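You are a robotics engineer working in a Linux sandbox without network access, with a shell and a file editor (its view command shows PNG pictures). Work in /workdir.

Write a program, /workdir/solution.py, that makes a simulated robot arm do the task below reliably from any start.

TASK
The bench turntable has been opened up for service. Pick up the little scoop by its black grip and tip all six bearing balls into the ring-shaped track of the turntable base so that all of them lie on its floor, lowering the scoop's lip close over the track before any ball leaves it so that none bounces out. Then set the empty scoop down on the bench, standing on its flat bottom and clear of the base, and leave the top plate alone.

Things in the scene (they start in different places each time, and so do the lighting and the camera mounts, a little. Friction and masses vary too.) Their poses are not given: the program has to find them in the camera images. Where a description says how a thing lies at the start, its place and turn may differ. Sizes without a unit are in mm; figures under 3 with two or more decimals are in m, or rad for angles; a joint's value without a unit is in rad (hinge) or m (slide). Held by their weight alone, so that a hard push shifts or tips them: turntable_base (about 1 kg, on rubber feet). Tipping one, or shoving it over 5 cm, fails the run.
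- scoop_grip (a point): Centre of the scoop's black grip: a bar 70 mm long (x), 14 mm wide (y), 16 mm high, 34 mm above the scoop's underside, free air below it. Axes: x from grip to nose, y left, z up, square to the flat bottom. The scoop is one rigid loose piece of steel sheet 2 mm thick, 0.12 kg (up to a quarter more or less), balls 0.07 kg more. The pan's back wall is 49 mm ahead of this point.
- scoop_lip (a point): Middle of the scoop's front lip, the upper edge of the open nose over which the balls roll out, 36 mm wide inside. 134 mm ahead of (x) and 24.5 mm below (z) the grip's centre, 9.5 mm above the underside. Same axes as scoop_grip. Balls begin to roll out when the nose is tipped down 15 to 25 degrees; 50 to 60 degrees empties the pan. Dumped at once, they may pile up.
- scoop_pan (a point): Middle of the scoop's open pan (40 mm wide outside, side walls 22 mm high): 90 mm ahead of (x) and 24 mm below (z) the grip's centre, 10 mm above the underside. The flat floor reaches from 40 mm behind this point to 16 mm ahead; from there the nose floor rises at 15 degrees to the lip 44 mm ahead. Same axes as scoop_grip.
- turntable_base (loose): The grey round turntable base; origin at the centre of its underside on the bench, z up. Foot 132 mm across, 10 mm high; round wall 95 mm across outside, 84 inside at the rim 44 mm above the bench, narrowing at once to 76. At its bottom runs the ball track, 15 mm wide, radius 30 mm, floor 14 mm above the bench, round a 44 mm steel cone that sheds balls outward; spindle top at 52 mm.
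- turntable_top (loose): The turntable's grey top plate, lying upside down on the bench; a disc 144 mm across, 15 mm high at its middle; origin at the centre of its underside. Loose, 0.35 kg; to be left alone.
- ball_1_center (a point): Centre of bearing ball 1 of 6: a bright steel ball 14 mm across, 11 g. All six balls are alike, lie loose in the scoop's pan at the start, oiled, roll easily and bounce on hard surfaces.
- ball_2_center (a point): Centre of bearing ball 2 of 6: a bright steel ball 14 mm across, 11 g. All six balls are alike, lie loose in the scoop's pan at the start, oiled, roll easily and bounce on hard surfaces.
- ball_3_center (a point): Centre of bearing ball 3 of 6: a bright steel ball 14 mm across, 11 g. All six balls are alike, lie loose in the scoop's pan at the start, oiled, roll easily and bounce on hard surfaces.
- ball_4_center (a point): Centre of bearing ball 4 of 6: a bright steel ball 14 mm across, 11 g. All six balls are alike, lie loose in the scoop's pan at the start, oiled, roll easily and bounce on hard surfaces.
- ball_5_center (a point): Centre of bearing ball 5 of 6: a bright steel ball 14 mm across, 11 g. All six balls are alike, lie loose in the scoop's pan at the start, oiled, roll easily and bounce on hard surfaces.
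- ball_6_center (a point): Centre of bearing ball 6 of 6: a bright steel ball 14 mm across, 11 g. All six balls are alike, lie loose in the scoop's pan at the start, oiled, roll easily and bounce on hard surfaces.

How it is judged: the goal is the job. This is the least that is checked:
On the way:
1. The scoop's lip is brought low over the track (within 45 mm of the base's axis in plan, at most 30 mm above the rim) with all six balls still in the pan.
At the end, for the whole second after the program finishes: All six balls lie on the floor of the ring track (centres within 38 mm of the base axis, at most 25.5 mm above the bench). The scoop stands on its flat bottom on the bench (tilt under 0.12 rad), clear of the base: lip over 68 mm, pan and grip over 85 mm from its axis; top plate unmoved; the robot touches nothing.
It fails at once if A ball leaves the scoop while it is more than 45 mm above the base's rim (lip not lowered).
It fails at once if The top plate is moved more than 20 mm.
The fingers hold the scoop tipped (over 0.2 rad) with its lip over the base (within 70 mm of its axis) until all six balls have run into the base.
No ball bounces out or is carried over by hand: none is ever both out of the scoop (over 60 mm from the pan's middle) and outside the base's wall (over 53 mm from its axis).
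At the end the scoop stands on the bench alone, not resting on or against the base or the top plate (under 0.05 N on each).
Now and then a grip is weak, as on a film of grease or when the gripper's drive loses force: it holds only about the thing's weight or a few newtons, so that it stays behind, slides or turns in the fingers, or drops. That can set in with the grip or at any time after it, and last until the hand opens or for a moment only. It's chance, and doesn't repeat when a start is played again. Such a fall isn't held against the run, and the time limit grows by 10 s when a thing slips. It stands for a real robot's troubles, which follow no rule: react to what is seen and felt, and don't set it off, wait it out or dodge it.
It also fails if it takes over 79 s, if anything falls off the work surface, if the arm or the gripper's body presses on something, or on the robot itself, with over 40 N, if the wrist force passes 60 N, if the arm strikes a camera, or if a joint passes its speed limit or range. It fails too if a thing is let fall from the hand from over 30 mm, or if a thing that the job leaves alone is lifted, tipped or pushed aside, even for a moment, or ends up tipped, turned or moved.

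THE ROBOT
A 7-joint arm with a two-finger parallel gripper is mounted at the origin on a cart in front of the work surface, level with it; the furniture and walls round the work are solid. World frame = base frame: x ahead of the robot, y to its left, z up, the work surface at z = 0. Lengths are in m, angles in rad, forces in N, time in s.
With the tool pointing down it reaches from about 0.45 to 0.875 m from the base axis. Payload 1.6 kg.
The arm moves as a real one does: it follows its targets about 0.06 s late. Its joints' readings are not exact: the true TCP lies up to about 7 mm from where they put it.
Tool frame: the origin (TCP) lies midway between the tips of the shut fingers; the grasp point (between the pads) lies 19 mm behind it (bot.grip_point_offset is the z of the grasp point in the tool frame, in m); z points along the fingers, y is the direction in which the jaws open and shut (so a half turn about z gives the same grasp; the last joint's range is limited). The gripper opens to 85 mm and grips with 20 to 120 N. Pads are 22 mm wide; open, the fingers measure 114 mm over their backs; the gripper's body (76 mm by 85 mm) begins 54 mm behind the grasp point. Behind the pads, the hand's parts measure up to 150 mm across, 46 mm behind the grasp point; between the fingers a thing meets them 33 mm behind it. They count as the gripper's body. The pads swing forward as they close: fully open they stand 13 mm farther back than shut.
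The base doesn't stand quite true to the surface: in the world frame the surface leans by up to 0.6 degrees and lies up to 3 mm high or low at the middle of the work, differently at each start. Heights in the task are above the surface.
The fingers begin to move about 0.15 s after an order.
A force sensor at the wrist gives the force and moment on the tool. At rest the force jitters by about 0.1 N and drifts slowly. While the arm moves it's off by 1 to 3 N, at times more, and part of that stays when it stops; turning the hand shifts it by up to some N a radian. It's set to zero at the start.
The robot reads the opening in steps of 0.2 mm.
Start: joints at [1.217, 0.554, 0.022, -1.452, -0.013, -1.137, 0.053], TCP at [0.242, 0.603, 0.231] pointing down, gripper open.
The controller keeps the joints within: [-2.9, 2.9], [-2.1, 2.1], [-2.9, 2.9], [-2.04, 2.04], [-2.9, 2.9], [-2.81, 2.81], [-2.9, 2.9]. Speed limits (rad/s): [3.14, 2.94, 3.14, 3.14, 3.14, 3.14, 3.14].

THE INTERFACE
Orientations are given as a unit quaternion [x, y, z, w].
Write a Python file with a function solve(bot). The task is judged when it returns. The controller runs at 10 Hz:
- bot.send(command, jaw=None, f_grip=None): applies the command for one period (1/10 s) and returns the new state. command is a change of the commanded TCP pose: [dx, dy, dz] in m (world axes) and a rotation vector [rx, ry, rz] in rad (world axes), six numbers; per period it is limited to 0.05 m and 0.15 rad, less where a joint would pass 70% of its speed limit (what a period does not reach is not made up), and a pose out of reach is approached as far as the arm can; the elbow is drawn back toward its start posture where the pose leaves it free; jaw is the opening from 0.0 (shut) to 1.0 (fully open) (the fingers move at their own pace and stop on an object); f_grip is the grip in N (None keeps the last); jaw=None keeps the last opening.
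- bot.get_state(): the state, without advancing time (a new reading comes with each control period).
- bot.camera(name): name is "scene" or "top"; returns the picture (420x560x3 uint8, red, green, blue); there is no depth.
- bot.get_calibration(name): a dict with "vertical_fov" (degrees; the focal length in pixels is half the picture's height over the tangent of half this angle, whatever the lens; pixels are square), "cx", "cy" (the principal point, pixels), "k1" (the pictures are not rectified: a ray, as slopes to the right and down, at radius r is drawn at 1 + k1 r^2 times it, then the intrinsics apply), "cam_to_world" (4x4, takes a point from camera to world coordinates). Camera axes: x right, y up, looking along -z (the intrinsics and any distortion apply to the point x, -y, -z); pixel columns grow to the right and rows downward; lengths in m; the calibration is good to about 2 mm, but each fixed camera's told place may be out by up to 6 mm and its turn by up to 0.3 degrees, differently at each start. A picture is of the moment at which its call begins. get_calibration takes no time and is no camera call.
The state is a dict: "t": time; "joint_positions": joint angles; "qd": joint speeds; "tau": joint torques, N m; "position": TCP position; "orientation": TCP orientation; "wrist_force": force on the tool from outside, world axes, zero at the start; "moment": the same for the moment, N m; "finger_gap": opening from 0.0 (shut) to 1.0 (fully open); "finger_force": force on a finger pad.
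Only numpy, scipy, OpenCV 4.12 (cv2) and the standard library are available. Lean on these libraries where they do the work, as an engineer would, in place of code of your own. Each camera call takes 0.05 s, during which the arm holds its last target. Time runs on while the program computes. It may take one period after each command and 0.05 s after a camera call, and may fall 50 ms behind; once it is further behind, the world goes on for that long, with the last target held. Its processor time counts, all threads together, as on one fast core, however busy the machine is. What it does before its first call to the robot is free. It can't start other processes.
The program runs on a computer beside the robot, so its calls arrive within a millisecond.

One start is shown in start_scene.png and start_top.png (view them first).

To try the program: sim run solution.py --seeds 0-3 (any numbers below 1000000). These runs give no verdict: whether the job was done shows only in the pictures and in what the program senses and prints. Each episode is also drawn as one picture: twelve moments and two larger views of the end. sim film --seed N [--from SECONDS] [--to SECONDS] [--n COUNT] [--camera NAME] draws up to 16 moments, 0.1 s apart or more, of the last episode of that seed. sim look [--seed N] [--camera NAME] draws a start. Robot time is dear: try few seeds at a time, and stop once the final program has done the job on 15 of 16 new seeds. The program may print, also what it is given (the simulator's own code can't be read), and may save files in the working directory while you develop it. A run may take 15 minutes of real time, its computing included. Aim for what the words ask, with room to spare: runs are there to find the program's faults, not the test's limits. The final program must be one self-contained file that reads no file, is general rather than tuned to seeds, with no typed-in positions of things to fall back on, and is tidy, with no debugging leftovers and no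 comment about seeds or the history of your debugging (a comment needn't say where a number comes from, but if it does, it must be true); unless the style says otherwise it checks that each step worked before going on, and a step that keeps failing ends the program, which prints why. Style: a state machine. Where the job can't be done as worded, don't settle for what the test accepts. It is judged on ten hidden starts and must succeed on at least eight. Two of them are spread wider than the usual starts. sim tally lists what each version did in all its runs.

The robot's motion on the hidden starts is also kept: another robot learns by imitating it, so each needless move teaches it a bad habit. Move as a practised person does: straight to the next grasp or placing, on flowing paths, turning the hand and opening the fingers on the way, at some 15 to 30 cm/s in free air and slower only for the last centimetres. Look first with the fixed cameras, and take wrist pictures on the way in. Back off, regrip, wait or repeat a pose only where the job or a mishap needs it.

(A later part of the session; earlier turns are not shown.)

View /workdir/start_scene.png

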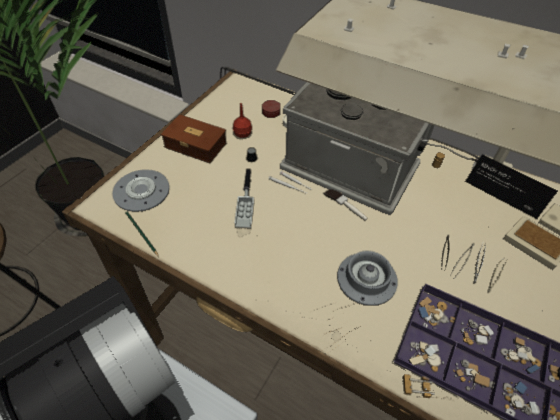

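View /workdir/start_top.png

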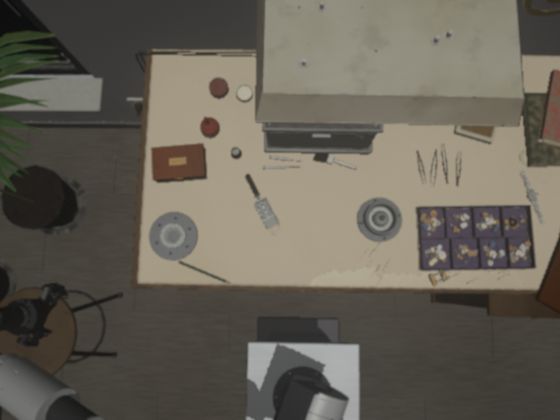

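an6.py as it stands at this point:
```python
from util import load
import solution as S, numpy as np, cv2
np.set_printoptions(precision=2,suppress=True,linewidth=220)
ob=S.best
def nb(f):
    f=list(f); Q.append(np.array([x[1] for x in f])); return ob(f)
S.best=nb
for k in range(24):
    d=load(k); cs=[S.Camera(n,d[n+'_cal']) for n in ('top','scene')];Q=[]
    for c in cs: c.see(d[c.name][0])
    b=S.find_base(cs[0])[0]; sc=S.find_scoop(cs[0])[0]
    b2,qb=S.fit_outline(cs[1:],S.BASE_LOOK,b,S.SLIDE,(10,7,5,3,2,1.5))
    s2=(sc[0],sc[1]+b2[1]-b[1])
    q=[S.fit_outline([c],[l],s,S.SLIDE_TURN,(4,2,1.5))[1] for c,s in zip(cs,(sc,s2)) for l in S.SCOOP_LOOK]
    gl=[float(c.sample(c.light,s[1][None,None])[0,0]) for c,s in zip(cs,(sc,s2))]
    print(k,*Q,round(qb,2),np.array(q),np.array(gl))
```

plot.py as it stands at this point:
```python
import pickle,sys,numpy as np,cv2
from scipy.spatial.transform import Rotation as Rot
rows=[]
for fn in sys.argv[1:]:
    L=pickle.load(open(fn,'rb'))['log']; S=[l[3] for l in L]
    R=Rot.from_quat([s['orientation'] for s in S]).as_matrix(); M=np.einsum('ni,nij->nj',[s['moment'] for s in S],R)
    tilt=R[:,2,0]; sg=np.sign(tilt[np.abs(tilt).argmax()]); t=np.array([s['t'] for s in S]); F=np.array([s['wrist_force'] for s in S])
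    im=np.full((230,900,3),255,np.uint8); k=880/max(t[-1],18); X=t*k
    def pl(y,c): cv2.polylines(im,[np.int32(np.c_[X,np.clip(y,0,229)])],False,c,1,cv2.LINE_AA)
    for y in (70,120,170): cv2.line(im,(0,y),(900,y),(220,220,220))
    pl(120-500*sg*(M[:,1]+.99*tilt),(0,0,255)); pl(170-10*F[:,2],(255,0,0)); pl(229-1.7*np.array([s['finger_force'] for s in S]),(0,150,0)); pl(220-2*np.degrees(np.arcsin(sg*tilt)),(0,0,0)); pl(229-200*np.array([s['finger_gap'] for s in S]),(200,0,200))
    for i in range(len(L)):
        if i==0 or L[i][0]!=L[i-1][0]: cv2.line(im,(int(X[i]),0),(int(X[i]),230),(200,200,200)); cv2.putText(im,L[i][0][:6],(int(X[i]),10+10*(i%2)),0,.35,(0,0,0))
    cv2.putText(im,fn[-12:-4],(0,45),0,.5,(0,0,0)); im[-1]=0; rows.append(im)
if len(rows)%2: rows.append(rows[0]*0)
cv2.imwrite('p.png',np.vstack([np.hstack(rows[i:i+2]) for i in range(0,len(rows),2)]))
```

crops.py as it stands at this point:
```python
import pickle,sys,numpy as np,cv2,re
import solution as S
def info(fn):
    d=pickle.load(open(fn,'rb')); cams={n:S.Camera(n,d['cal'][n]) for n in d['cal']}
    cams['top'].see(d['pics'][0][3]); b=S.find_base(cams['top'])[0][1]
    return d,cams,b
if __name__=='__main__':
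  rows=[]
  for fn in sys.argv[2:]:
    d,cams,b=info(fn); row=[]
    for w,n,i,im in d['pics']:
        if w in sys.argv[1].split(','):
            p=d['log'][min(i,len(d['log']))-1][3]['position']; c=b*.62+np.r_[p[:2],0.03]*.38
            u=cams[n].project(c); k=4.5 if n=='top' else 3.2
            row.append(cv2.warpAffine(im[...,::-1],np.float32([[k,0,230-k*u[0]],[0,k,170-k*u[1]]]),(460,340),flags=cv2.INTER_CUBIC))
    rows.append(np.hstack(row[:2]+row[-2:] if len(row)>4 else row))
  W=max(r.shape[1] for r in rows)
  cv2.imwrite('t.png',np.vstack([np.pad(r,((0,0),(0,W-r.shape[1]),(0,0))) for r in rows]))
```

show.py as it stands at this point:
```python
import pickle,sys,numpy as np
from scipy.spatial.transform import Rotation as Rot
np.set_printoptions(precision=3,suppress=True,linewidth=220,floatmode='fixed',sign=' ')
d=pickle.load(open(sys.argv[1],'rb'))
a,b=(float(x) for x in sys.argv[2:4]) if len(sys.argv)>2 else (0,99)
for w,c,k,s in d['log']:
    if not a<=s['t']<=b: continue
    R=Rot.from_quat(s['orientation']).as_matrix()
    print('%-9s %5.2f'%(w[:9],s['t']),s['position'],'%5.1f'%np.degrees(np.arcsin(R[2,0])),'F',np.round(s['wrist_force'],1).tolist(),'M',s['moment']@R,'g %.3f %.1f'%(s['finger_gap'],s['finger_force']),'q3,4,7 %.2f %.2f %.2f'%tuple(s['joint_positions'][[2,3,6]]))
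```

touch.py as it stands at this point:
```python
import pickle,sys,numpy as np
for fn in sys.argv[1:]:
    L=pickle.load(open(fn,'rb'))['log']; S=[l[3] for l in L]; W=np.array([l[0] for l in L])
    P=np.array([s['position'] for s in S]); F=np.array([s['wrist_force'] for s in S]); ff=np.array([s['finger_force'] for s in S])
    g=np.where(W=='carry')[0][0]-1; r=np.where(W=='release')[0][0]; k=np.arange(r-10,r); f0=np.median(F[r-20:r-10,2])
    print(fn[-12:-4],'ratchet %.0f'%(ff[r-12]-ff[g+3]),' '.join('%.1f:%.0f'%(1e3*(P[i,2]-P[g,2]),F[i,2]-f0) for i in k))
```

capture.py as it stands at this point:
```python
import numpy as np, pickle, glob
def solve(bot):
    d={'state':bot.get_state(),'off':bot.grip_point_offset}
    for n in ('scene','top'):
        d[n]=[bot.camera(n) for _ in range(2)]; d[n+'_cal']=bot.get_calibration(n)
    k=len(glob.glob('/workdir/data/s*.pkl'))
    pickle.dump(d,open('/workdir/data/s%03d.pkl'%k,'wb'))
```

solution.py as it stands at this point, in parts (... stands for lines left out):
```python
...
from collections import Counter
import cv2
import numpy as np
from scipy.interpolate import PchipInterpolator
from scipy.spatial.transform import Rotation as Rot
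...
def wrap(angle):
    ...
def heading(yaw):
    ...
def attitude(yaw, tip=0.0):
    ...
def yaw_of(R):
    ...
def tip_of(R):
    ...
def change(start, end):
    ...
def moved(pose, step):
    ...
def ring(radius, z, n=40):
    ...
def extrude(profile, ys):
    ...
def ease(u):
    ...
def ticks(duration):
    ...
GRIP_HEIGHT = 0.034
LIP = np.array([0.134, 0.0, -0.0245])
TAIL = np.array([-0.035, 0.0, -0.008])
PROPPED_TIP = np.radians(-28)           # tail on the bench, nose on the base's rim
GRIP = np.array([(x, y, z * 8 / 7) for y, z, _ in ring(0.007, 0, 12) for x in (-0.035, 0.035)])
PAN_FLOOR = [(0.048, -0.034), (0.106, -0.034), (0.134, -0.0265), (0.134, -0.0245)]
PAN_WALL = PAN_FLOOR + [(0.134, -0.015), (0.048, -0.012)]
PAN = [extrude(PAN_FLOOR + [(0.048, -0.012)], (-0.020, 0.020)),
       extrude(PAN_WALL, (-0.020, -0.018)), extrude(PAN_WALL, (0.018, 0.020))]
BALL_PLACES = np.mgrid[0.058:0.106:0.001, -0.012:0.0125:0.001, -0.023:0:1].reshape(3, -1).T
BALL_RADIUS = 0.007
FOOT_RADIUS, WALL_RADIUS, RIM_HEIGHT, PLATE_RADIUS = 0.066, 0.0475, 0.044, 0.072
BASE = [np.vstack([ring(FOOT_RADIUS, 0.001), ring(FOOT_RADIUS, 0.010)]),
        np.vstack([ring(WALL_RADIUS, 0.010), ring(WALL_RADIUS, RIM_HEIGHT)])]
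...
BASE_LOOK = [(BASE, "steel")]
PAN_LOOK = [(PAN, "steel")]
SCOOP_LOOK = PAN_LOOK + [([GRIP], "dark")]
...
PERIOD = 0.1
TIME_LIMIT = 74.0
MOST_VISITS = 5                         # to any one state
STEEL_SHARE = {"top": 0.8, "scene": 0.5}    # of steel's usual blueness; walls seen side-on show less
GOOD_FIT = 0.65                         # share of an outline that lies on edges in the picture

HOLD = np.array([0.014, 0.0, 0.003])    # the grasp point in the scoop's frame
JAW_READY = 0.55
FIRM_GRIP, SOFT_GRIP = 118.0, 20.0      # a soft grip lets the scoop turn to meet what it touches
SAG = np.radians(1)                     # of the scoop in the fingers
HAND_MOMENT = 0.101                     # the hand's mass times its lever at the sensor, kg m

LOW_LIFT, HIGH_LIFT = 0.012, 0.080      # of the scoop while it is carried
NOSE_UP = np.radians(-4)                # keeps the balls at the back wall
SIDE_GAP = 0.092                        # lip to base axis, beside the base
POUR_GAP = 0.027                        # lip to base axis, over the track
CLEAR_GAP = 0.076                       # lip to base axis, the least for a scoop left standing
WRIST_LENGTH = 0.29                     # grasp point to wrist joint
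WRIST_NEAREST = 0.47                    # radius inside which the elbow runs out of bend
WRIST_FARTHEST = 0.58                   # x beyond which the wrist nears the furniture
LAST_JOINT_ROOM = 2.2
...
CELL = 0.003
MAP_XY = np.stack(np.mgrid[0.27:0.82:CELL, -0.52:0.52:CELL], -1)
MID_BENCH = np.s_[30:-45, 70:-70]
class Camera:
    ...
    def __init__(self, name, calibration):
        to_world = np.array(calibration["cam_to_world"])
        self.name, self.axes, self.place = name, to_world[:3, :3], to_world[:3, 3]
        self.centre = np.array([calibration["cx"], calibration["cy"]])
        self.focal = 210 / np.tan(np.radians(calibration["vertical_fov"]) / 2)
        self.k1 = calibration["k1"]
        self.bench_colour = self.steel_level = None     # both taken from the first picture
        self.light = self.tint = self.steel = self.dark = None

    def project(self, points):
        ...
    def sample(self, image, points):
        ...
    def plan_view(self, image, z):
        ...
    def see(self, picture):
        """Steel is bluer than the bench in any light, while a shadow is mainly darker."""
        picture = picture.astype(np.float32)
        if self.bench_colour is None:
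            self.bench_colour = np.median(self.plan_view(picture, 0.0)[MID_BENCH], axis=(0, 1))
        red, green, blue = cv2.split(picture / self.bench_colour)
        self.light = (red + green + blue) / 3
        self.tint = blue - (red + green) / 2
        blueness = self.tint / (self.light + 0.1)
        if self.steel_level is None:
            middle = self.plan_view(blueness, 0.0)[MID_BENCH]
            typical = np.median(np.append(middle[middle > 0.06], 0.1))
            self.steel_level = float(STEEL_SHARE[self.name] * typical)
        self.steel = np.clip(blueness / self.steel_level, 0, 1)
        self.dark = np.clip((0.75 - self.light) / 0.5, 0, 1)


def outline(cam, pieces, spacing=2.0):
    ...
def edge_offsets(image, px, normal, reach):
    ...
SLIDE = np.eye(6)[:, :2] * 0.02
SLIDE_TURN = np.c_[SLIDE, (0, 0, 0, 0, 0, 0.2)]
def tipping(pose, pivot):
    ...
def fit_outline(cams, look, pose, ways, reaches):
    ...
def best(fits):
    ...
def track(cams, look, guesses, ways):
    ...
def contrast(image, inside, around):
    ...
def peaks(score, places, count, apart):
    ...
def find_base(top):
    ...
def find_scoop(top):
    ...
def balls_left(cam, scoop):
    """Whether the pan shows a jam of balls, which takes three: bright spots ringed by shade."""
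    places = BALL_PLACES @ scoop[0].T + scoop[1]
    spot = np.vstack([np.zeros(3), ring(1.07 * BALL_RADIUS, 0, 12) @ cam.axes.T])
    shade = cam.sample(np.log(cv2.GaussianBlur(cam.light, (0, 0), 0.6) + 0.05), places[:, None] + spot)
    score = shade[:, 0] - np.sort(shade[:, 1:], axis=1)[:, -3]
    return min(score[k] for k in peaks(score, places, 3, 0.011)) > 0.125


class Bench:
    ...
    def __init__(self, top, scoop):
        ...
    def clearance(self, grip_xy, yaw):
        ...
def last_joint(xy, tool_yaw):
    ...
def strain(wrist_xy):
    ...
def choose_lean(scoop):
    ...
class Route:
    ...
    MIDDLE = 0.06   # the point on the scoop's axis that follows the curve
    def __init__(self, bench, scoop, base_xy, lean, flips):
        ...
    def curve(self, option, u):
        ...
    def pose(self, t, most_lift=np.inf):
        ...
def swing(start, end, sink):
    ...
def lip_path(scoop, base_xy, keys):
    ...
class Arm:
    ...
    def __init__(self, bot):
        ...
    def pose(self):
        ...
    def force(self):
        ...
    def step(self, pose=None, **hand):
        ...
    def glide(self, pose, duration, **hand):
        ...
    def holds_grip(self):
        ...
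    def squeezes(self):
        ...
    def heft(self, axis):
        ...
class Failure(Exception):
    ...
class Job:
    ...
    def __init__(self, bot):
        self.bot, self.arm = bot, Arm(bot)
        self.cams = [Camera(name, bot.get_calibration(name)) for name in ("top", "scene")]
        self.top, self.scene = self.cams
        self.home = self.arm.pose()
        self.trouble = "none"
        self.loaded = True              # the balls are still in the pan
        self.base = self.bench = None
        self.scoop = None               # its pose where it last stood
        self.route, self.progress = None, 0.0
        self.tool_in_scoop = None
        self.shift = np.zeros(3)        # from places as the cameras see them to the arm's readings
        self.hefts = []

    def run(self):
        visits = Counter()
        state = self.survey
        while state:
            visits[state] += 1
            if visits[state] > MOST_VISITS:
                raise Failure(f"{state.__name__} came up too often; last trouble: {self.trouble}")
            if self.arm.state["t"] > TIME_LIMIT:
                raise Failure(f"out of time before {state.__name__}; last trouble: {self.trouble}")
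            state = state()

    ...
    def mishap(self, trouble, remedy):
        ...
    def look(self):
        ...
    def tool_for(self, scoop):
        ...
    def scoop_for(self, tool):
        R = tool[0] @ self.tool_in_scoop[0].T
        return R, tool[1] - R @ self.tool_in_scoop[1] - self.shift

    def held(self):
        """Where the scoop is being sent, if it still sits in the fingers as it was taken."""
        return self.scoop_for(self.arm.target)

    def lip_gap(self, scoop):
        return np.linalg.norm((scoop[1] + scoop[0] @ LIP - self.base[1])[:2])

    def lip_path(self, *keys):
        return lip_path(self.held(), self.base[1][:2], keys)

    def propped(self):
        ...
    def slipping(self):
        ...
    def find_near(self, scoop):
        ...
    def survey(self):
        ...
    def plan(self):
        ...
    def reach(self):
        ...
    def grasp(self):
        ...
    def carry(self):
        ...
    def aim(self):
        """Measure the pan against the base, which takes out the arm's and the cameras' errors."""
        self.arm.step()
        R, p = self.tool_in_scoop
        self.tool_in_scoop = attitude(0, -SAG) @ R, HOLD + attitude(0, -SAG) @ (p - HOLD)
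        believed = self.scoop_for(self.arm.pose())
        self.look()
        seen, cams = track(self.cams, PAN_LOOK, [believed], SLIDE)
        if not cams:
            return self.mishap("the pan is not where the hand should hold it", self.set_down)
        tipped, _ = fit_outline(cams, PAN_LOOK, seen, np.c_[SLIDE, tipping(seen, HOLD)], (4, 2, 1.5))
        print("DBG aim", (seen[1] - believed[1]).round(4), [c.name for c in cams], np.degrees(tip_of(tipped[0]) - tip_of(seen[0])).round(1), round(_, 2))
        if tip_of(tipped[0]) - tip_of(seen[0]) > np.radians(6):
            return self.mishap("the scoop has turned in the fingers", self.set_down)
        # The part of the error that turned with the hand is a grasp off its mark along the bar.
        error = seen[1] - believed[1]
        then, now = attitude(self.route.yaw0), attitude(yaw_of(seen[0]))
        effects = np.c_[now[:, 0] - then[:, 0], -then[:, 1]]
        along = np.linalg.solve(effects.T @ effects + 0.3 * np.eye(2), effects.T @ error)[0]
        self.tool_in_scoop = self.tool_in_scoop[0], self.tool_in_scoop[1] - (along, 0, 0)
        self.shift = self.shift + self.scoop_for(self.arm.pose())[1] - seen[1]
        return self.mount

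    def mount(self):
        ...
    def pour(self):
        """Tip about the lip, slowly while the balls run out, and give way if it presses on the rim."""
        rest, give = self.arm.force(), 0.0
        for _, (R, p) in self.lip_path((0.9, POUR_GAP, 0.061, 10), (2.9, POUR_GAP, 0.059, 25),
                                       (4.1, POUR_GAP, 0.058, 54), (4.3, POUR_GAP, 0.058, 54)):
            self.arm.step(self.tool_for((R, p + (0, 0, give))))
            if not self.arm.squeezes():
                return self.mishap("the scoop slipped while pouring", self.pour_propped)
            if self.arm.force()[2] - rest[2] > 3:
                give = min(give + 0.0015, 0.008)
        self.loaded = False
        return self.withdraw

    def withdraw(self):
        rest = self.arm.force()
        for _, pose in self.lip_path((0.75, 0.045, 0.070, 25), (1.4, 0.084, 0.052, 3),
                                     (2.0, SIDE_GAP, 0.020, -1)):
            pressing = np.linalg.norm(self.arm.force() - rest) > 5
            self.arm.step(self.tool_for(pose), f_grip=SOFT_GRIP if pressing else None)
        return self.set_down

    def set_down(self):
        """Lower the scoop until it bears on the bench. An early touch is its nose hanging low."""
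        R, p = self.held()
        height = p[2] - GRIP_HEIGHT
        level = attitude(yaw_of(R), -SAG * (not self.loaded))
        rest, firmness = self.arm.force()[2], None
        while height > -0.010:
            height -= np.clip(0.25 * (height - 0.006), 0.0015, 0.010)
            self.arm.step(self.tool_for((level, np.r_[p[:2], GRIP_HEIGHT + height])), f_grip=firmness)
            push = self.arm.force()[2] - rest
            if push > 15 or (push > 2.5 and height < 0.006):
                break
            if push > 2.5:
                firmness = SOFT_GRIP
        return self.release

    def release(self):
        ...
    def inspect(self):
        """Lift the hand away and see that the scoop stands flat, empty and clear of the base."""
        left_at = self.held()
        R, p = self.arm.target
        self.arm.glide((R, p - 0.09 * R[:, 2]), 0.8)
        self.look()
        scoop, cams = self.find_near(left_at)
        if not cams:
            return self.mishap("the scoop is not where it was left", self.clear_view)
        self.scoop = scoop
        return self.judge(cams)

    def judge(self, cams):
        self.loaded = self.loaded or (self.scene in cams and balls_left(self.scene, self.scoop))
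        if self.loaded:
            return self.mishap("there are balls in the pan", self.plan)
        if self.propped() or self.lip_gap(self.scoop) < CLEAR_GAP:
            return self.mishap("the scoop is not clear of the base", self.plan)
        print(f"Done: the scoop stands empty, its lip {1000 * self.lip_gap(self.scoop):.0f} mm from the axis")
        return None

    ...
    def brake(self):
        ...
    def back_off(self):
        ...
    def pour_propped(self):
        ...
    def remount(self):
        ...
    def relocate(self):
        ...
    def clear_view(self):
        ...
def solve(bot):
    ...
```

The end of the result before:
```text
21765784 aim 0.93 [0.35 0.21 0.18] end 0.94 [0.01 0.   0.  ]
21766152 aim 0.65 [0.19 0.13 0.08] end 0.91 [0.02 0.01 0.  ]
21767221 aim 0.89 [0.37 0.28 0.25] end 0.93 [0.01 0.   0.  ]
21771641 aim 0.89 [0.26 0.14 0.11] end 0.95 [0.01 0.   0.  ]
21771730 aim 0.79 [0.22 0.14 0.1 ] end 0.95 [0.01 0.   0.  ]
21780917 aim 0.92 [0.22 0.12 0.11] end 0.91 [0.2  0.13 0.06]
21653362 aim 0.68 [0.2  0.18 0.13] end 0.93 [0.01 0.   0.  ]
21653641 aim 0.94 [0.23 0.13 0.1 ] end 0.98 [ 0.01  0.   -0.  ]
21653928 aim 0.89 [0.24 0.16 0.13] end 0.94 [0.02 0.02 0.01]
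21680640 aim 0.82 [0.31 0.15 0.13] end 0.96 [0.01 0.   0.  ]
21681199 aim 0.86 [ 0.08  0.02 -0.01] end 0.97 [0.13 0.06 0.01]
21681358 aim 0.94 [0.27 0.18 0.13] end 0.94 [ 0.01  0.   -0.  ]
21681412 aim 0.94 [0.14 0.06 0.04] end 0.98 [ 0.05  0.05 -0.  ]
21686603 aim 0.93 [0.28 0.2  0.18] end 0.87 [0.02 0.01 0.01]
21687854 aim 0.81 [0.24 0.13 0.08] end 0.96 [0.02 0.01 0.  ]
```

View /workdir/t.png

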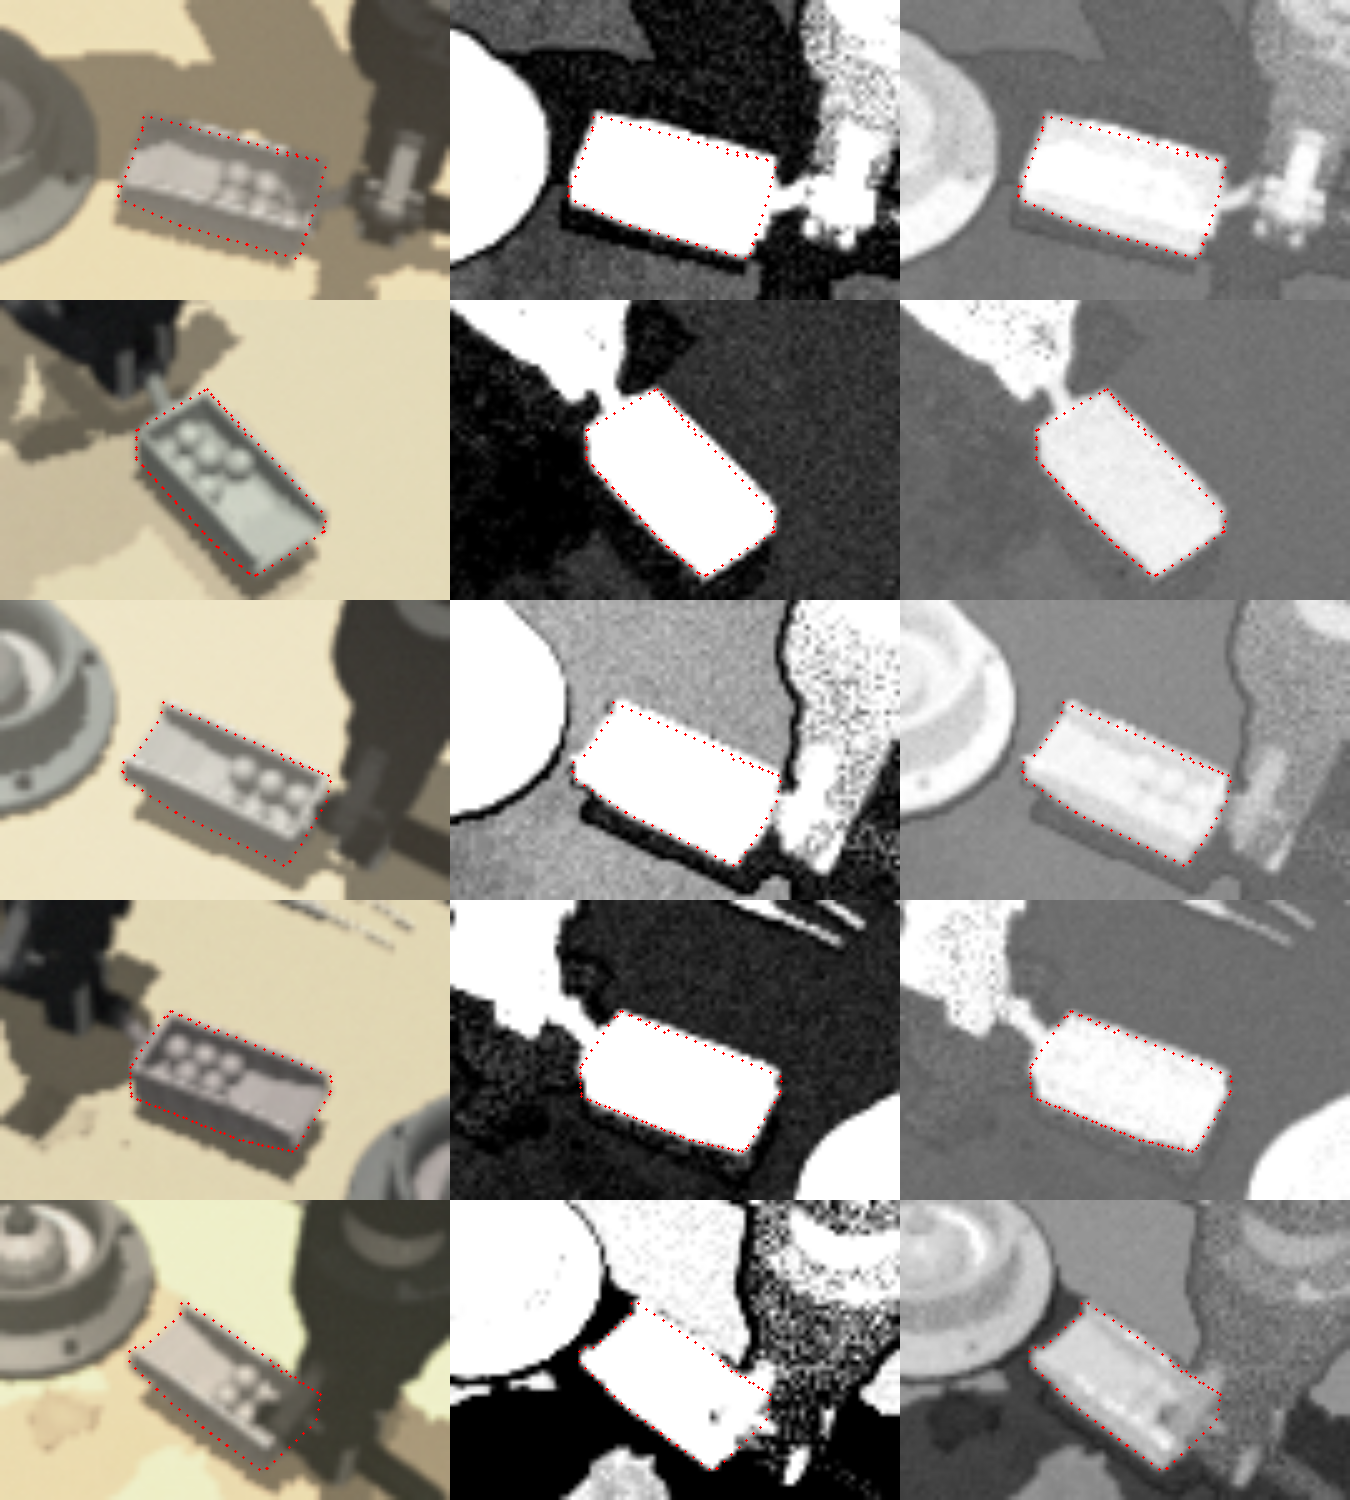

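```bash
cd /workdir; python3 - <<'E'
s=open('solution.py').read()
s=s.replace('''        if self.bench_colour is None:
            self.bench_colour = np.median(self.plan_view(picture, 0.0)[MID_BENCH], axis=(0, 1))
        red, green, blue = cv2.split(picture / self.bench_colour)
''','''        colours = self.plan_view(picture, 0.0)[MID_BENCH][::3, ::3].reshape(-1, 3)
        lit_bench = np.median(colours[colours[:, 0] >= np.median(colours[:, 0])], axis=0)
        red, green, blue = cv2.split(picture / lit_bench)
''')
s=s.replace("self.bench_colour = self.steel_level = None     # both taken from the first picture","self.steel_level = None         # taken from the first picture, in which the arm hides nothing")
s=s.replace('''    shade = cam.sample(np.log(cv2.GaussianBlur(cam.light, (0, 0), 0.6) + 0.05), places[:, None] + spot)
    score = shade[:, 0] - np.sort(shade[:, 1:], axis=1)[:, -3]
    return min(score[k] for k in peaks(score, places, 3, 0.011)) > 0.125''','''    despeckled = cv2.GaussianBlur(cv2.morphologyEx(cam.light, cv2.MORPH_OPEN, np.ones((3, 3))), (0, 0), 0.6)
    shade = np.log(cam.sample(despeckled, places[:, None] + spot) + 0.05)
    score = shade[:, 0] - np.sort(shade[:, 1:], axis=1)[:, -2]
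    return min(score[k] for k in peaks(score, places, 3, 0.011)) > 0.1''')
s=s.replace("SAG = np.radians(1)                     # of the scoop in the fingers","CARRY_SAG = np.radians(1)               # the scoop's nose sinks in the fingers when it is lifted,\nPOUR_SAG = np.radians(3.5)              # and again while the balls rattle out")
s=s.replace('''        R, p = self.tool_in_scoop
        self.tool_in_scoop = attitude(0, -SAG) @ R, HOLD + attitude(0, -SAG) @ (p - HOLD)
''','''        self.allow_for_sag(CARRY_SAG)
''')
s=s.replace('''    def lip_gap(self''','''    def allow_for_sag(self, angle):
        R, p = self.tool_in_scoop
        self.tool_in_scoop = attitude(0, -angle) @ R, HOLD + attitude(0, -angle) @ (p - HOLD)

    def lip_gap(self''')
s=s.replace('''        for _, (R, p) in self.lip_path((0.9, POUR_GAP, 0.061, 10), (2.9, POUR_GAP, 0.059, 25),
                                       (4.1, POUR_GAP, 0.058, 54), (4.3, POUR_GAP, 0.058, 54)):
''','''        for t, (R, p) in self.lip_path((0.9, POUR_GAP, 0.060, 10), (2.9, POUR_GAP, 0.058, 28),
                                       (4.0, POUR_GAP, 0.057, 55), (4.2, POUR_GAP, 0.057, 55)):
            self.allow_for_sag(POUR_SAG * (ease(t - 0.8) - ease(t - 0.8 - PERIOD)))
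''')
s=s.replace("level = attitude(yaw_of(R), -SAG * (not self.loaded))","level = attitude(yaw_of(R))")
s=s.replace("(2.0, SIDE_GAP, 0.020, -1)","(2.0, SIDE_GAP, 0.017, 0)")
s=s.replace('''        self.loaded = self.loaded or (self.scene in cams and balls_left(self.scene, self.scoop))
''','''        if not self.loaded and self.scene in cams and balls_left(self.scene, self.scoop):
            if self.visits[self.pour] > 1:
                raise Failure("the pan still seems to hold balls after a second pour")
            self.loaded = True
''')
s=s.replace("        visits = Counter()\n","").replace("            visits[state] += 1\n            if visits[state]","            self.visits[state] += 1\n            if self.visits[state]").replace("        self.trouble = \"none\"\n","        self.visits, self.trouble = Counter(), \"none\"\n")
open('solution.py','w').write(s)
E
python3 an7.py; python3 an6.py | cut -c1-75
```

```text
21765784 aim 0.95 [0.34 0.22 0.19] end 0.94 [0.01 0.   0.  ]
21766152 aim 0.83 [0.19 0.12 0.08] end 0.94 [0.02 0.01 0.  ]
21767221 aim 0.95 [0.36 0.28 0.23] end 0.95 [0.01 0.   0.  ]
21771641 aim 0.93 [0.25 0.13 0.11] end 0.97 [0.01 0.   0.  ]
21771730 aim 0.85 [0.21 0.14 0.1 ] end 0.97 [0.01 0.01 0.  ]
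21780917 aim 0.92 [0.22 0.12 0.11] end 0.93 [0.23 0.12 0.05]
21653362 aim 0.99 [0.21 0.18 0.13] end 0.97 [0.01 0.01 0.  ]
21653641 aim 0.96 [0.24 0.13 0.1 ] end 0.98 [ 0.01  0.   -0.  ]
21653928 aim 0.91 [0.25 0.16 0.12] end 0.99 [0.02 0.02 0.01]
21680640 aim 0.87 [0.32 0.16 0.13] end 0.96 [0.01 0.   0.  ]
21681199 aim 0.84 [ 0.09  0.02 -0.01] end 0.97 [0.12 0.05 0.  ]
21681358 aim 0.91 [0.27 0.18 0.14] end 0.92 [ 0.01  0.   -0.  ]
21681412 aim 0.96 [0.13 0.05 0.04] end 0.95 [0.05 0.05 0.  ]
21686603 aim 0.89 [0.32 0.22 0.17] end 0.91 [0.01 0.01 0.01]
21687854 aim 0.83 [0.23 0.08 0.01] end 0.99 [0.02 0.01 0.  ]
0 [1.   0.04 0.34] [0.97 0.29 0.46] 1.0 [0.97 1.   0.88 1.  ] [0.21 0.32]
1 [1.   0.43 0.35] [0.96 0.35 0.41] 1.0 [0.97 0.97 0.97 1.  ] [0.2  0.11]
2 [1.   0.34 0.38] [0.98 0.4  0.39] 1.0 [0.97 1.   0.95 1.  ] [0.2  0.19]
3 [1.   0.03 0.35] [0.97 0.35 0.49] 1.0 [0.96 1.   0.96 0.97] [0.33 0.15]
4 [1.   0.06 0.36] [0.97 0.47 0.27] 1.0 [0.99 1.   0.97 0.97] [0.25 0.28]
5 [1.   0.27 0.32] [0.95 0.42 0.47] 1.0 [0.99 0.97 0.96 1.  ] [0.29 0.18]
6 [1.   0.   0.38] [0.96 0.44 0.28] 1.0 [0.96 1.   0.96 1.  ] [0.4  0.31]
7 [1.   0.04 0.36] [0.97 0.31 0.49] 1.0 [0.95 1.   0.92 0.58] [0.27 0.28]
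8 [1.   0.21 0.32] [0.94 0.53 0.62] 1.0 [0.97 1.   0.97 1.  ] [0.28 0.31]
9 [1.   0.06 0.35] [0.95 0.45 0.28] 1.0 [0.96 0.93 0.99 0.93] [0.24 0.14]
10 [1.   0.11 0.37] [0.94 0.35 0.51] 1.0 [0.96 0.93 0.94 0.95] [0.28 0.29]
11 [1.   0.11 0.36] [0.96 0.36 0.49] 1.0 [0.99 0.97 0.96 1.  ] [0.21 0.09]
12 [1.   0.13 0.37] [0.96 0.33 0.48] 1.0 [0.95 1.   0.83 1.  ] [0.27 0.43]
13 [1.   0.   0.32] [0.98 0.34 0.42] 1.0 [0.97 1.   0.95 1.  ] [0.41 0.15]
14 [1.   0.15 0.36] [0.96 0.5  0.3 ] 1.0 [0.96 1.   0.97 0.97] [0.26 0.36]
15 [1.   0.19 0.29] [0.98 0.42 0.3 ] 1.0 [0.99 0.97 0.99 0.94] [0.43 0.16]
16 [1.   0.07 0.35] [0.98 0.48 0.45] 1.0 [0.97 0.93 0.99 1.  ] [0.22 0.11]
17 [1.  0.1 0.4] [0.94 0.47 0.28] 1.0 [0.99 0.83 0.93 1.  ] [0.37 0.15]
18 [1.   0.24 0.38] [0.95 0.48 0.33] 1.0 [0.96 1.   0.97 1.  ] [0.22 0.24]
19 [1.   0.06 0.35] [0.99 0.51 0.36] 1.0 [0.99 0.97 0.99 0.97] [0.37 0.12]
20 [1.   0.4  0.31] [0.93 0.5  0.2 ] 1.0 [0.91 0.86 0.91 0.81] [0.21 0.13]
21 [1.   0.07 0.41] [0.97 0.97 0.35] 1.0 [0.97 0.97 0.95 0.97] [0.32 0.18]
22 [1.   0.17 0.35] [0.97 0.44 0.3 ] 1.0 [0.96 1.   0.95 0.97] [0.27 0.35]
23 [1.   0.03 0.36] [0.97 0.44 0.46] 1.0 [0.97 1.   0.86 1.  ] [0.22 0.28]
```

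```bash
cd /workdir; python3 - <<'E'
s=open('solution.py').read()
s=s.replace('''        if not cams:
            return self.mishap("the pan is not where the hand should hold it", self.set_down)
''','''        if not cams and self.visits[self.aim] == 1:
            return self.mishap("the pan is not where the hand should hold it", self.set_down)
        if not cams:
            return self.mishap("the pan is hidden, but was seen standing here", self.mount)
''')
open('solution.py','w').write(s)
import pickle
print({k:round(float(pickle.load(open('data/s%03d.pkl'%k,'rb'))['top_cal']['cam_to_world'][0,3]),6) for k in range(24)},file=open('ids.txt','w'))
E
cat > fault.py <<'E'


_IDS=eval(open('/workdir/ids.txt').read()); _PLAN=eval(open('/workdir/faults.txt').read())
_send=_Rec.send
def _fsend(s,c,**k):
    if not hasattr(s,'f'):
        x=round(float(s.cal['top']['cam_to_world'][0,3]),6); s.f=next((_PLAN.get(i) for i,v in _IDS.items() if v==x),None); s.n=0; s.on=0; s.jaw=1; print('FAULT',s.f)
    if k.get('jaw') is not None: s.jaw=k['jaw']
    k['jaw']=s.jaw
    if s.f:
        w,at,jaw,dur,fake=s.f
        f=_sys._getframe(1);n=[]
        while f and f.f_code.co_name!='run': n.append(f.f_code.co_name); f=f.f_back
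        if n[-1]==w: s.n+=1
        if s.n>=at: s.on+=1
        if s.on and (s.jaw>.3 or s.on>dur+3): s.f=None
        elif 0<s.on<=dur: k['jaw']=jaw
    st=_send(s,c,**k)
    if s.f and s.on and s.f[4]: st=dict(st,finger_force=115.,finger_gap=min(st['finger_gap'],.14))
    return st
_Rec.send=_fsend
E
cat > faults.txt <<'E'
{15:('carry',12,.165,999,0),16:('carry',7,.165,999,1),17:('mount',4,.165,999,0),18:('pour',6,.165,999,0)}
E
echo 'cat solution.py rec.py fault.py > devf.py; sim run devf.py --seeds $1 | tee -a runs.log' > gof.sh; mv data/r*.pkl old/; sh gof.sh 15-18 | grep -v drawn;  python3 plot.py data/r*.pkl; python3 crops.py relocate,aim,end data/r*.pkl
```

View /workdir/p.png

View /workdir/t.png

```text
seed 15: ran (21.02 s, 0.12 s of it while the program computed)
  peaks (forces smoothed over 0.04 s; joint_speed as a share of its limit): {'wrist_N': 8.15, 'joint_speed': 0.39}
  printed:
    DBG plan [0.473 0.231 0.   ] [ 0.509 -0.083  0.034] [-120. -120.    0.] [0. 0.] 0.012
    FAULT ('carry', 12, 0.165, 999, 0)
    5.8 s: the scoop slipped while carried; going on with brake
    DBG plan [0.473 0.23  0.   ] [ 0.571 -0.011  0.034] [171. -60.   0.] [0. 0.] 0.012
    DBG aim [-0.0064 -0.0054  0.    ] ['scene'] 2.2 0.93
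    Done: the scoop stands empty, its lip 90 mm from the axis
    REC /workdir/data/r21810545.pkl
seed 16: ran (21.52 s, 0.12 s of it while the program computed)
  peaks (forces smoothed over 0.04 s; joint_speed as a share of its limit): {'wrist_N': 15.25, 'joint_speed': 0.35}
  printed:
    DBG plan [ 0.495 -0.171  0.   ] [0.509 0.179 0.034] [-65. -40.   0.] [0. 0.] 0.012
    FAULT ('carry', 7, 0.165, 999, 1)
    4.1 s: the scoop slipped while carried; going on with brake
    DBG plan [ 0.495 -0.171  0.   ] [0.519 0.155 0.034] [-72. -30.   0.] [0. 0.] 0.012
    6.7 s: the scoop slipped while carried; going on with brake
    DBG plan [ 0.495 -0.171  0.   ] [0.524 0.127 0.034] [-83. -20.   0.] [0. 0.] 0.012
    DBG aim [-0.002   0.0001  0.    ] ['top', 'scene'] 0.2 0.98
    Done: the scoop stands empty, its lip 91 mm from the axis
    REC /workdir/data/r21809632.pkl
seed 17: stopped at 7.29 s: the force at the wrist passed 60 N (7.29 s, 0.12 s of it while the program computed)
  peaks (forces smoothed over 0.04 s; joint_speed as a share of its limit): {'wrist_N': 64.02, 'joint_speed': 0.17}
  printed:
    DBG plan [0.465 0.126 0.   ] [ 0.528 -0.191  0.034] [106.   0.   0.] [0. 0.] 0.012
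    FAULT ('mount', 4, 0.165, 999, 0)
    DBG aim [-0.0012 -0.0015  0.    ] ['scene'] -0.2 0.94
    6.9 s: the scoop slipped beside the base; going on with back_off
seed 18: ran (16.09 s, 0.09 s of it while the program computed)
  peaks (forces smoothed over 0.04 s; joint_speed as a share of its limit): {'wrist_N': 19.03, 'joint_speed': 0.35}
  printed:
    DBG plan [ 0.461 -0.196  0.   ] [0.515 0.178 0.034] [172.  90.   0.] [0. 0.] 0.012
    FAULT ('pour', 6, 0.165, 999, 0)
    DBG aim [0.001  0.0088 0.    ] ['top', 'scene'] -0.1 0.94
    8.2 s: the scoop slipped while pouring; going on with pour_propped
    Done: the scoop stands empty, its lip 110 mm from the axis
    REC /workdir/data/r21806732.pkl
4 run
```

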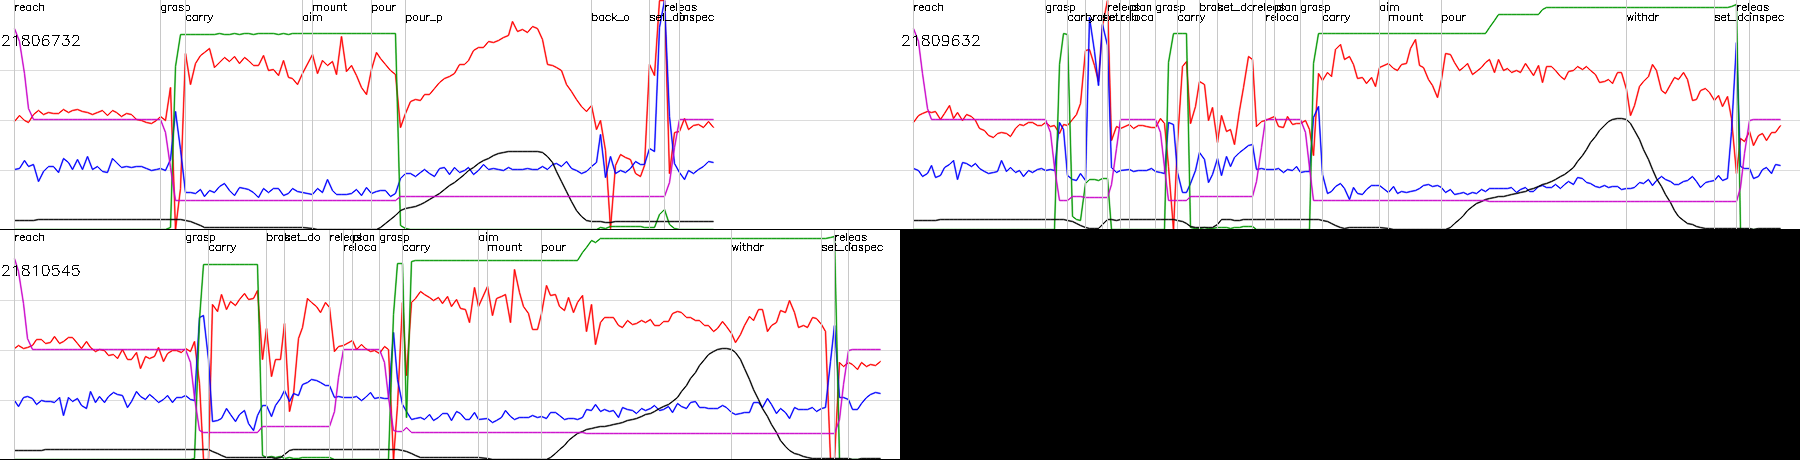

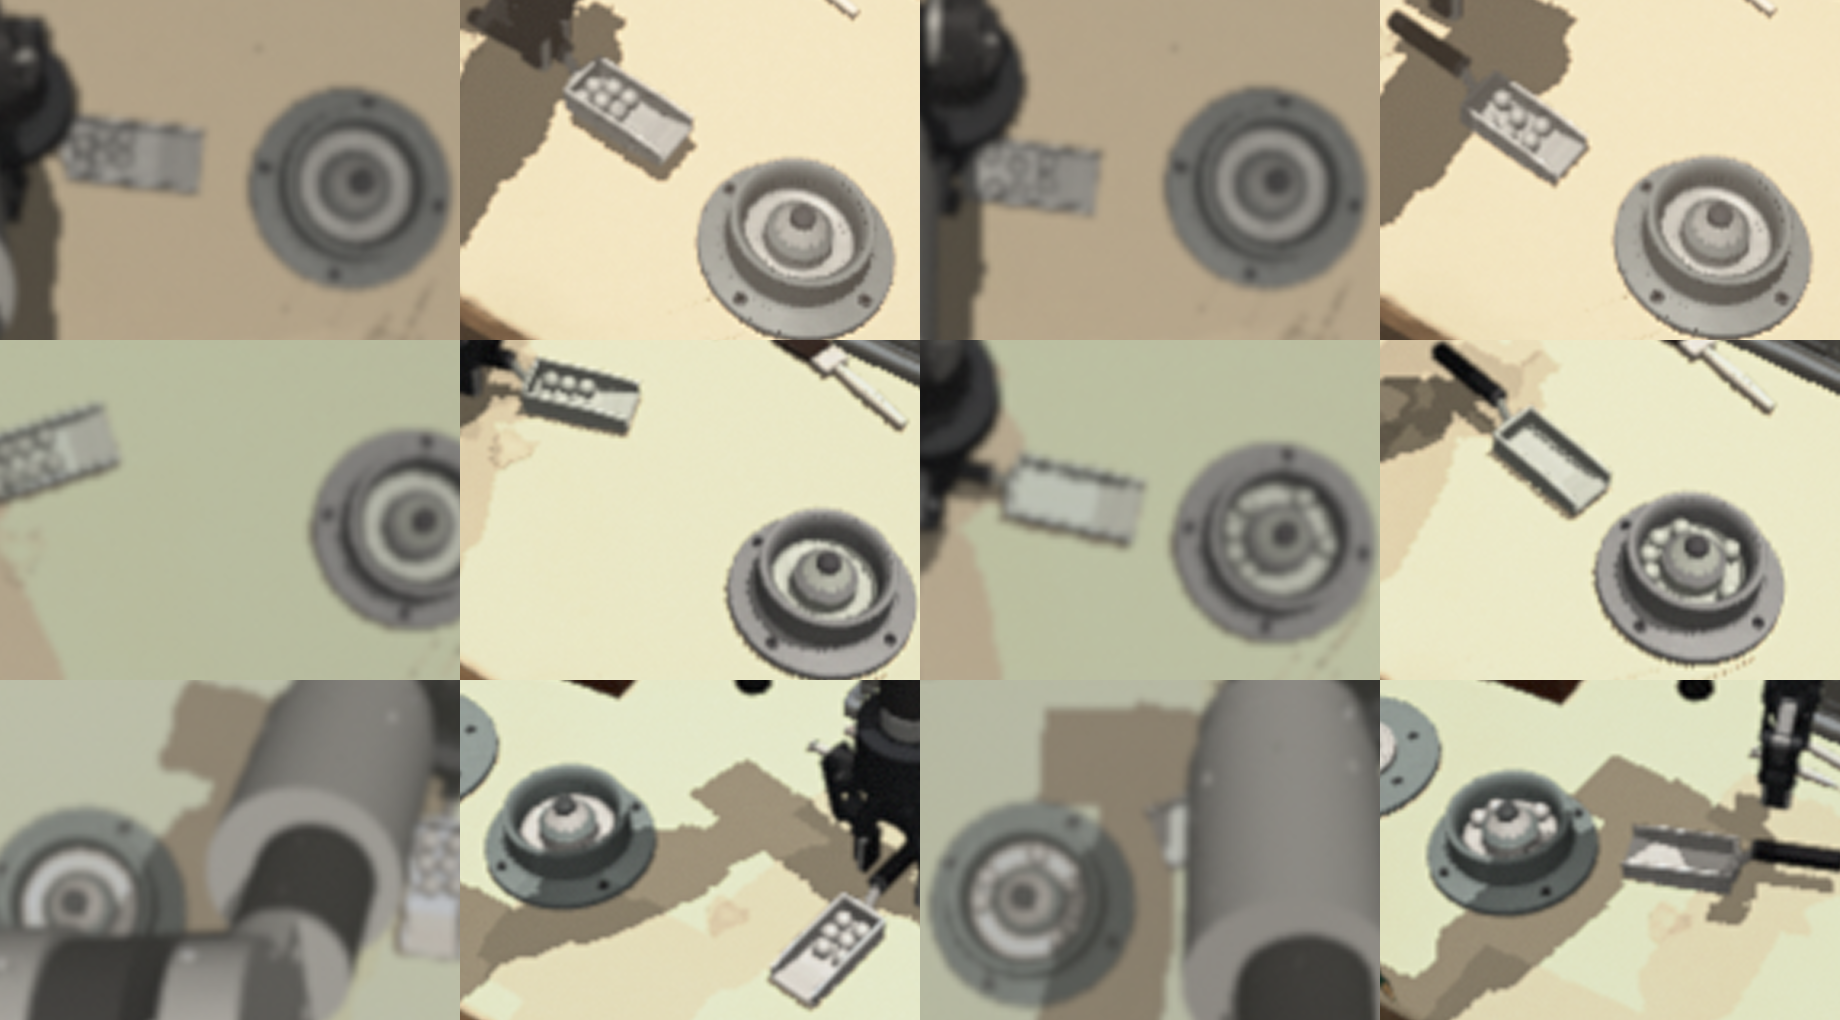

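```bash
cd /workdir; python3 show.py data/r21809632.pkl 3.4 5.3 | cut -c1-112; python3 show.py data/r21810545.pkl 8.2 9.2 | cut -c1-112;  python3 show.py data/r21810545.pkl 5.5 7.4 | cut -c1-112; python3 touch.py data/r*.pkl
```

```text
grasp      3.42 [ 0.515  0.167  0.019]   0.1 F [0.4, 0.2, 0.1] M [-0.016 -0.014 -0.007] g 0.481 0.0 q3,4,7 -0.01
grasp      3.52 [ 0.515  0.167  0.019]   0.1 F [0.5, 0.1, -0.1] M [-0.015 -0.011 -0.006] g 0.306 0.0 q3,4,7 -0.0
grasp      3.62 [ 0.515  0.167  0.019]   0.1 F [-0.7, 0.2, 4.8] M [ 0.177 -0.028  0.043] g 0.143 96.9 q3,4,7 -0.
grasp      3.72 [ 0.515  0.167  0.019]   0.1 F [-0.8, 0.1, 4.1] M [ 0.197 -0.010  0.050] g 0.141 115.2 q3,4,7 -0
carry      3.82 [ 0.515  0.167  0.019]  -0.1 F [0.9, -0.4, -0.5] M [-0.061 -0.010  0.003] g 0.141 114.4 q3,4,7 -
carry      3.92 [ 0.515  0.166  0.021]  -0.7 F [0.6, 0.1, -0.9] M [-0.091  0.012 -0.033] g 0.162 7.1 q3,4,7 -0.0
carry      4.02 [ 0.515  0.166  0.024]  -1.8 F [0.3, 0.2, -1.0] M [-0.129  0.042 -0.042] g 0.162 5.6 q3,4,7 -0.0
carry      4.12 [ 0.516  0.163  0.028]  -3.0 F [0.1, 0.6, -0.4] M [-0.125  0.084 -0.028] g 0.162 5.0 q3,4,7 -0.0
brake      4.22 [ 0.518  0.159  0.029]  -3.7 F [0.5, 0.5, -1.0] M [-0.017  0.204 -0.012] g 0.157 26.7 q3,4,7 -0.
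brake      4.32 [ 0.520  0.154  0.025]  -4.0 F [-0.7, 4.3, 15.3] M [-0.103  0.211 -0.034] g 0.157 29.2 q3,4,7 -0
brake      4.42 [ 0.522  0.149  0.025]  -4.0 F [-0.4, 3.2, 11.9] M [-0.126  0.178 -0.027] g 0.157 28.9 q3,4,7 -0
brake      4.52 [ 0.523  0.146  0.025]  -4.0 F [0.5, 2.1, 8.5] M [-0.138  0.146 -0.027] g 0.157 28.4 q3,4,7 -0.1
set_down   4.62 [ 0.523  0.145  0.023]  -2.4 F [-1.9, 3.5, 14.6] M [ 0.098  0.230  0.016] g 0.157 29.5 q3,4,7 -0
release    4.72 [ 0.524  0.145  0.022]   0.1 F [-1.1, 3.0, 12.4] M [ 0.135  0.243  0.033] g 0.157 29.6 q3,4,7 -0
release    4.82 [ 0.524  0.143  0.022]   0.0 F [1.0, -0.2, 0.3] M [-0.025 -0.040 -0.010] g 0.225 0.0 q3,4,7 -0.0
release    4.92 [ 0.523  0.143  0.022]  -0.0 F [0.1, 0.1, -0.3] M [-0.002 -0.013 -0.002] g 0.400 0.0 q3,4,7 -0.0
relocate   5.02 [ 0.522  0.143  0.021]   0.0 F [0.3, -0.1, -0.1] M [-0.010 -0.018 -0.013] g 0.546 0.0 q3,4,7 -0.
plan       5.22 [ 0.522  0.143  0.021]   0.0 F [0.2, -0.1, 0.1] M [-0.016 -0.010  0.001] g 0.549 0.0 q3,4,7 -0.0
plan       8.22 [ 0.559 -0.010  0.018]   0.1 F [0.1, -0.2, 0.7] M [ 0.011 -0.005  0.013] g 0.549 0.0 q3,4,7 -0.2
plan       8.32 [ 0.558 -0.008  0.019]   0.1 F [0.0, -0.3, 0.2] M [ 0.009 -0.003  0.010] g 0.549 0.0 q3,4,7 -0.2
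grasp      8.42 [ 0.557 -0.007  0.020]   0.1 F [-0.1, -0.8, 0.3] M [-0.000 -0.009  0.019] g 0.549 0.0 q3,4,7 -0.
grasp      8.52 [ 0.557 -0.007  0.019]   0.1 F [0.3, -0.5, 0.2] M [ 0.014  0.006  0.021] g 0.481 0.0 q3,4,7 -0.2
grasp      8.62 [ 0.557 -0.007  0.019]   0.1 F [0.1, -0.3, 0.2] M [ 0.015 -0.001  0.015] g 0.306 0.0 q3,4,7 -0.2
grasp      8.72 [ 0.557 -0.008  0.019]   0.1 F [-0.7, 2.9, 6.7] M [ 0.635 -0.386  0.220] g 0.143 85.1 q3,4,7 -0.
grasp      8.82 [ 0.557 -0.008  0.019]   0.1 F [-0.2, -0.2, 2.0] M [ 0.107 -0.112  0.020] g 0.135 115.2 q3,4,7 -
carry      8.92 [ 0.557 -0.008  0.019]  -0.0 F [0.5, -0.6, -0.4] M [ 0.044  0.095  0.028] g 0.135 114.8 q3,4,7 -
carry      9.02 [ 0.555 -0.008  0.021]  -0.9 F [-0.3, -0.5, -1.2] M [ 0.025 -0.035  0.017] g 0.157 24.4 q3,4,7 -
carry      9.12 [ 0.556 -0.008  0.025]  -1.9 F [0.6, -0.4, -2.0] M [-0.009  0.129  0.021] g 0.133 116.4 q3,4,7 -
carry      5.52 [ 0.533 -0.060  0.032]  -3.9 F [-0.2, -0.1, -2.4] M [-0.010  0.168 -0.000] g 0.133 114.6 q3,4,7 
carry      5.62 [ 0.540 -0.052  0.032]  -3.9 F [0.3, -0.3, -3.1] M [-0.006  0.171  0.003] g 0.133 114.6 q3,4,7 -
carry      5.72 [ 0.547 -0.044  0.032]  -3.9 F [-0.2, -1.0, -1.5] M [ 0.001  0.186  0.004] g 0.133 114.6 q3,4,7 
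carry      5.82 [ 0.554 -0.036  0.032]  -3.9 F [0.1, -1.1, -0.5] M [-0.059  0.049  0.010] g 0.165 1.8 q3,4,7 -0.
brake      5.92 [ 0.560 -0.028  0.030]  -3.7 F [0.6, -0.9, -0.6] M [-0.035  0.107 -0.005] g 0.165 0.6 q3,4,7 -0.
brake      6.02 [ 0.563 -0.022  0.024]  -4.0 F [-0.3, 0.3, -1.6] M [-0.050  0.016 -0.013] g 0.165 1.4 q3,4,7 -0.
brake      6.12 [ 0.565 -0.018  0.023]  -4.0 F [-0.2, -0.5, -0.6] M [-0.023  0.050 -0.015] g 0.165 1.1 q3,4,7 -0
brake      6.22 [ 0.567 -0.016  0.024]  -3.9 F [0.3, -1.3, 0.2] M [-0.140  0.050 -0.030] g 0.165 1.6 q3,4,7 -0.3
set_down   6.32 [ 0.570 -0.016  0.021]  -2.0 F [1.2, -0.5, 1.0] M [ 0.042  0.087  0.020] g 0.165 0.4 q3,4,7 -0.3
set_down   6.42 [ 0.567 -0.014  0.021]  -0.1 F [-1.5, -0.3, -0.2] M [-0.015 -0.121 -0.016] g 0.165 1.0 q3,4,7 -0
set_down   6.52 [ 0.569 -0.013  0.021]   0.2 F [0.0, -0.5, 0.6] M [-0.008 -0.092  0.007] g 0.165 0.5 q3,4,7 -0.3
set_down   6.62 [ 0.570 -0.014  0.019]   0.2 F [0.6, -0.1, 0.4] M [ 0.034  0.020  0.005] g 0.165 0.0 q3,4,7 -0.3
set_down   6.72 [ 0.569 -0.014  0.016]   0.1 F [0.3, -0.3, 1.5] M [ 0.072  0.043  0.022] g 0.165 0.6 q3,4,7 -0.3
set_down   6.82 [ 0.569 -0.014  0.015]   0.1 F [0.7, 0.1, 1.7] M [ 0.089  0.101  0.028] g 0.165 0.9 q3,4,7 -0.30
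set_down   6.92 [ 0.569 -0.015  0.013]   0.1 F [0.7, -0.1, 2.0] M [ 0.088  0.094  0.035] g 0.165 0.9 q3,4,7 -0.2
set_down   7.02 [ 0.569 -0.015  0.011]   0.1 F [0.7, 0.1, 2.0] M [ 0.095  0.085  0.026] g 0.165 0.9 q3,4,7 -0.28
set_down   7.12 [ 0.569 -0.015  0.010]   0.1 F [1.0, -0.1, 1.8] M [ 0.075  0.074  0.035] g 0.165 0.8 q3,4,7 -0.2
set_down   7.22 [ 0.569 -0.015  0.009]   0.1 F [0.9, -0.4, 1.5] M [ 0.070  0.094  0.033] g 0.165 0.8 q3,4,7 -0.2
release    7.32 [ 0.569 -0.014  0.008]   0.1 F [0.5, -0.4, 1.5] M [ 0.078  0.084  0.024] g 0.165 0.7 q3,4,7 -0.2
21806732 ratchet -114 4.6:-1 5.9:-0 6.6:-0 7.0:-0 6.7:1 6.3:0 6.1:0 5.7:2 4.3:2 2.9:14
21809632 ratchet -6 0.0:4 0.1:-1 1.4:-1 4.5:-1 8.8:-0 10.0:-1 6.0:15 5.7:12 5.9:8 4.1:15
21810545 ratchet -113 2.0:2 1.7:1 1.4:2 -0.5:2 -2.7:3 -4.7:3 -6.4:3 -7.7:3 -9.0:3 -10.4:3
```

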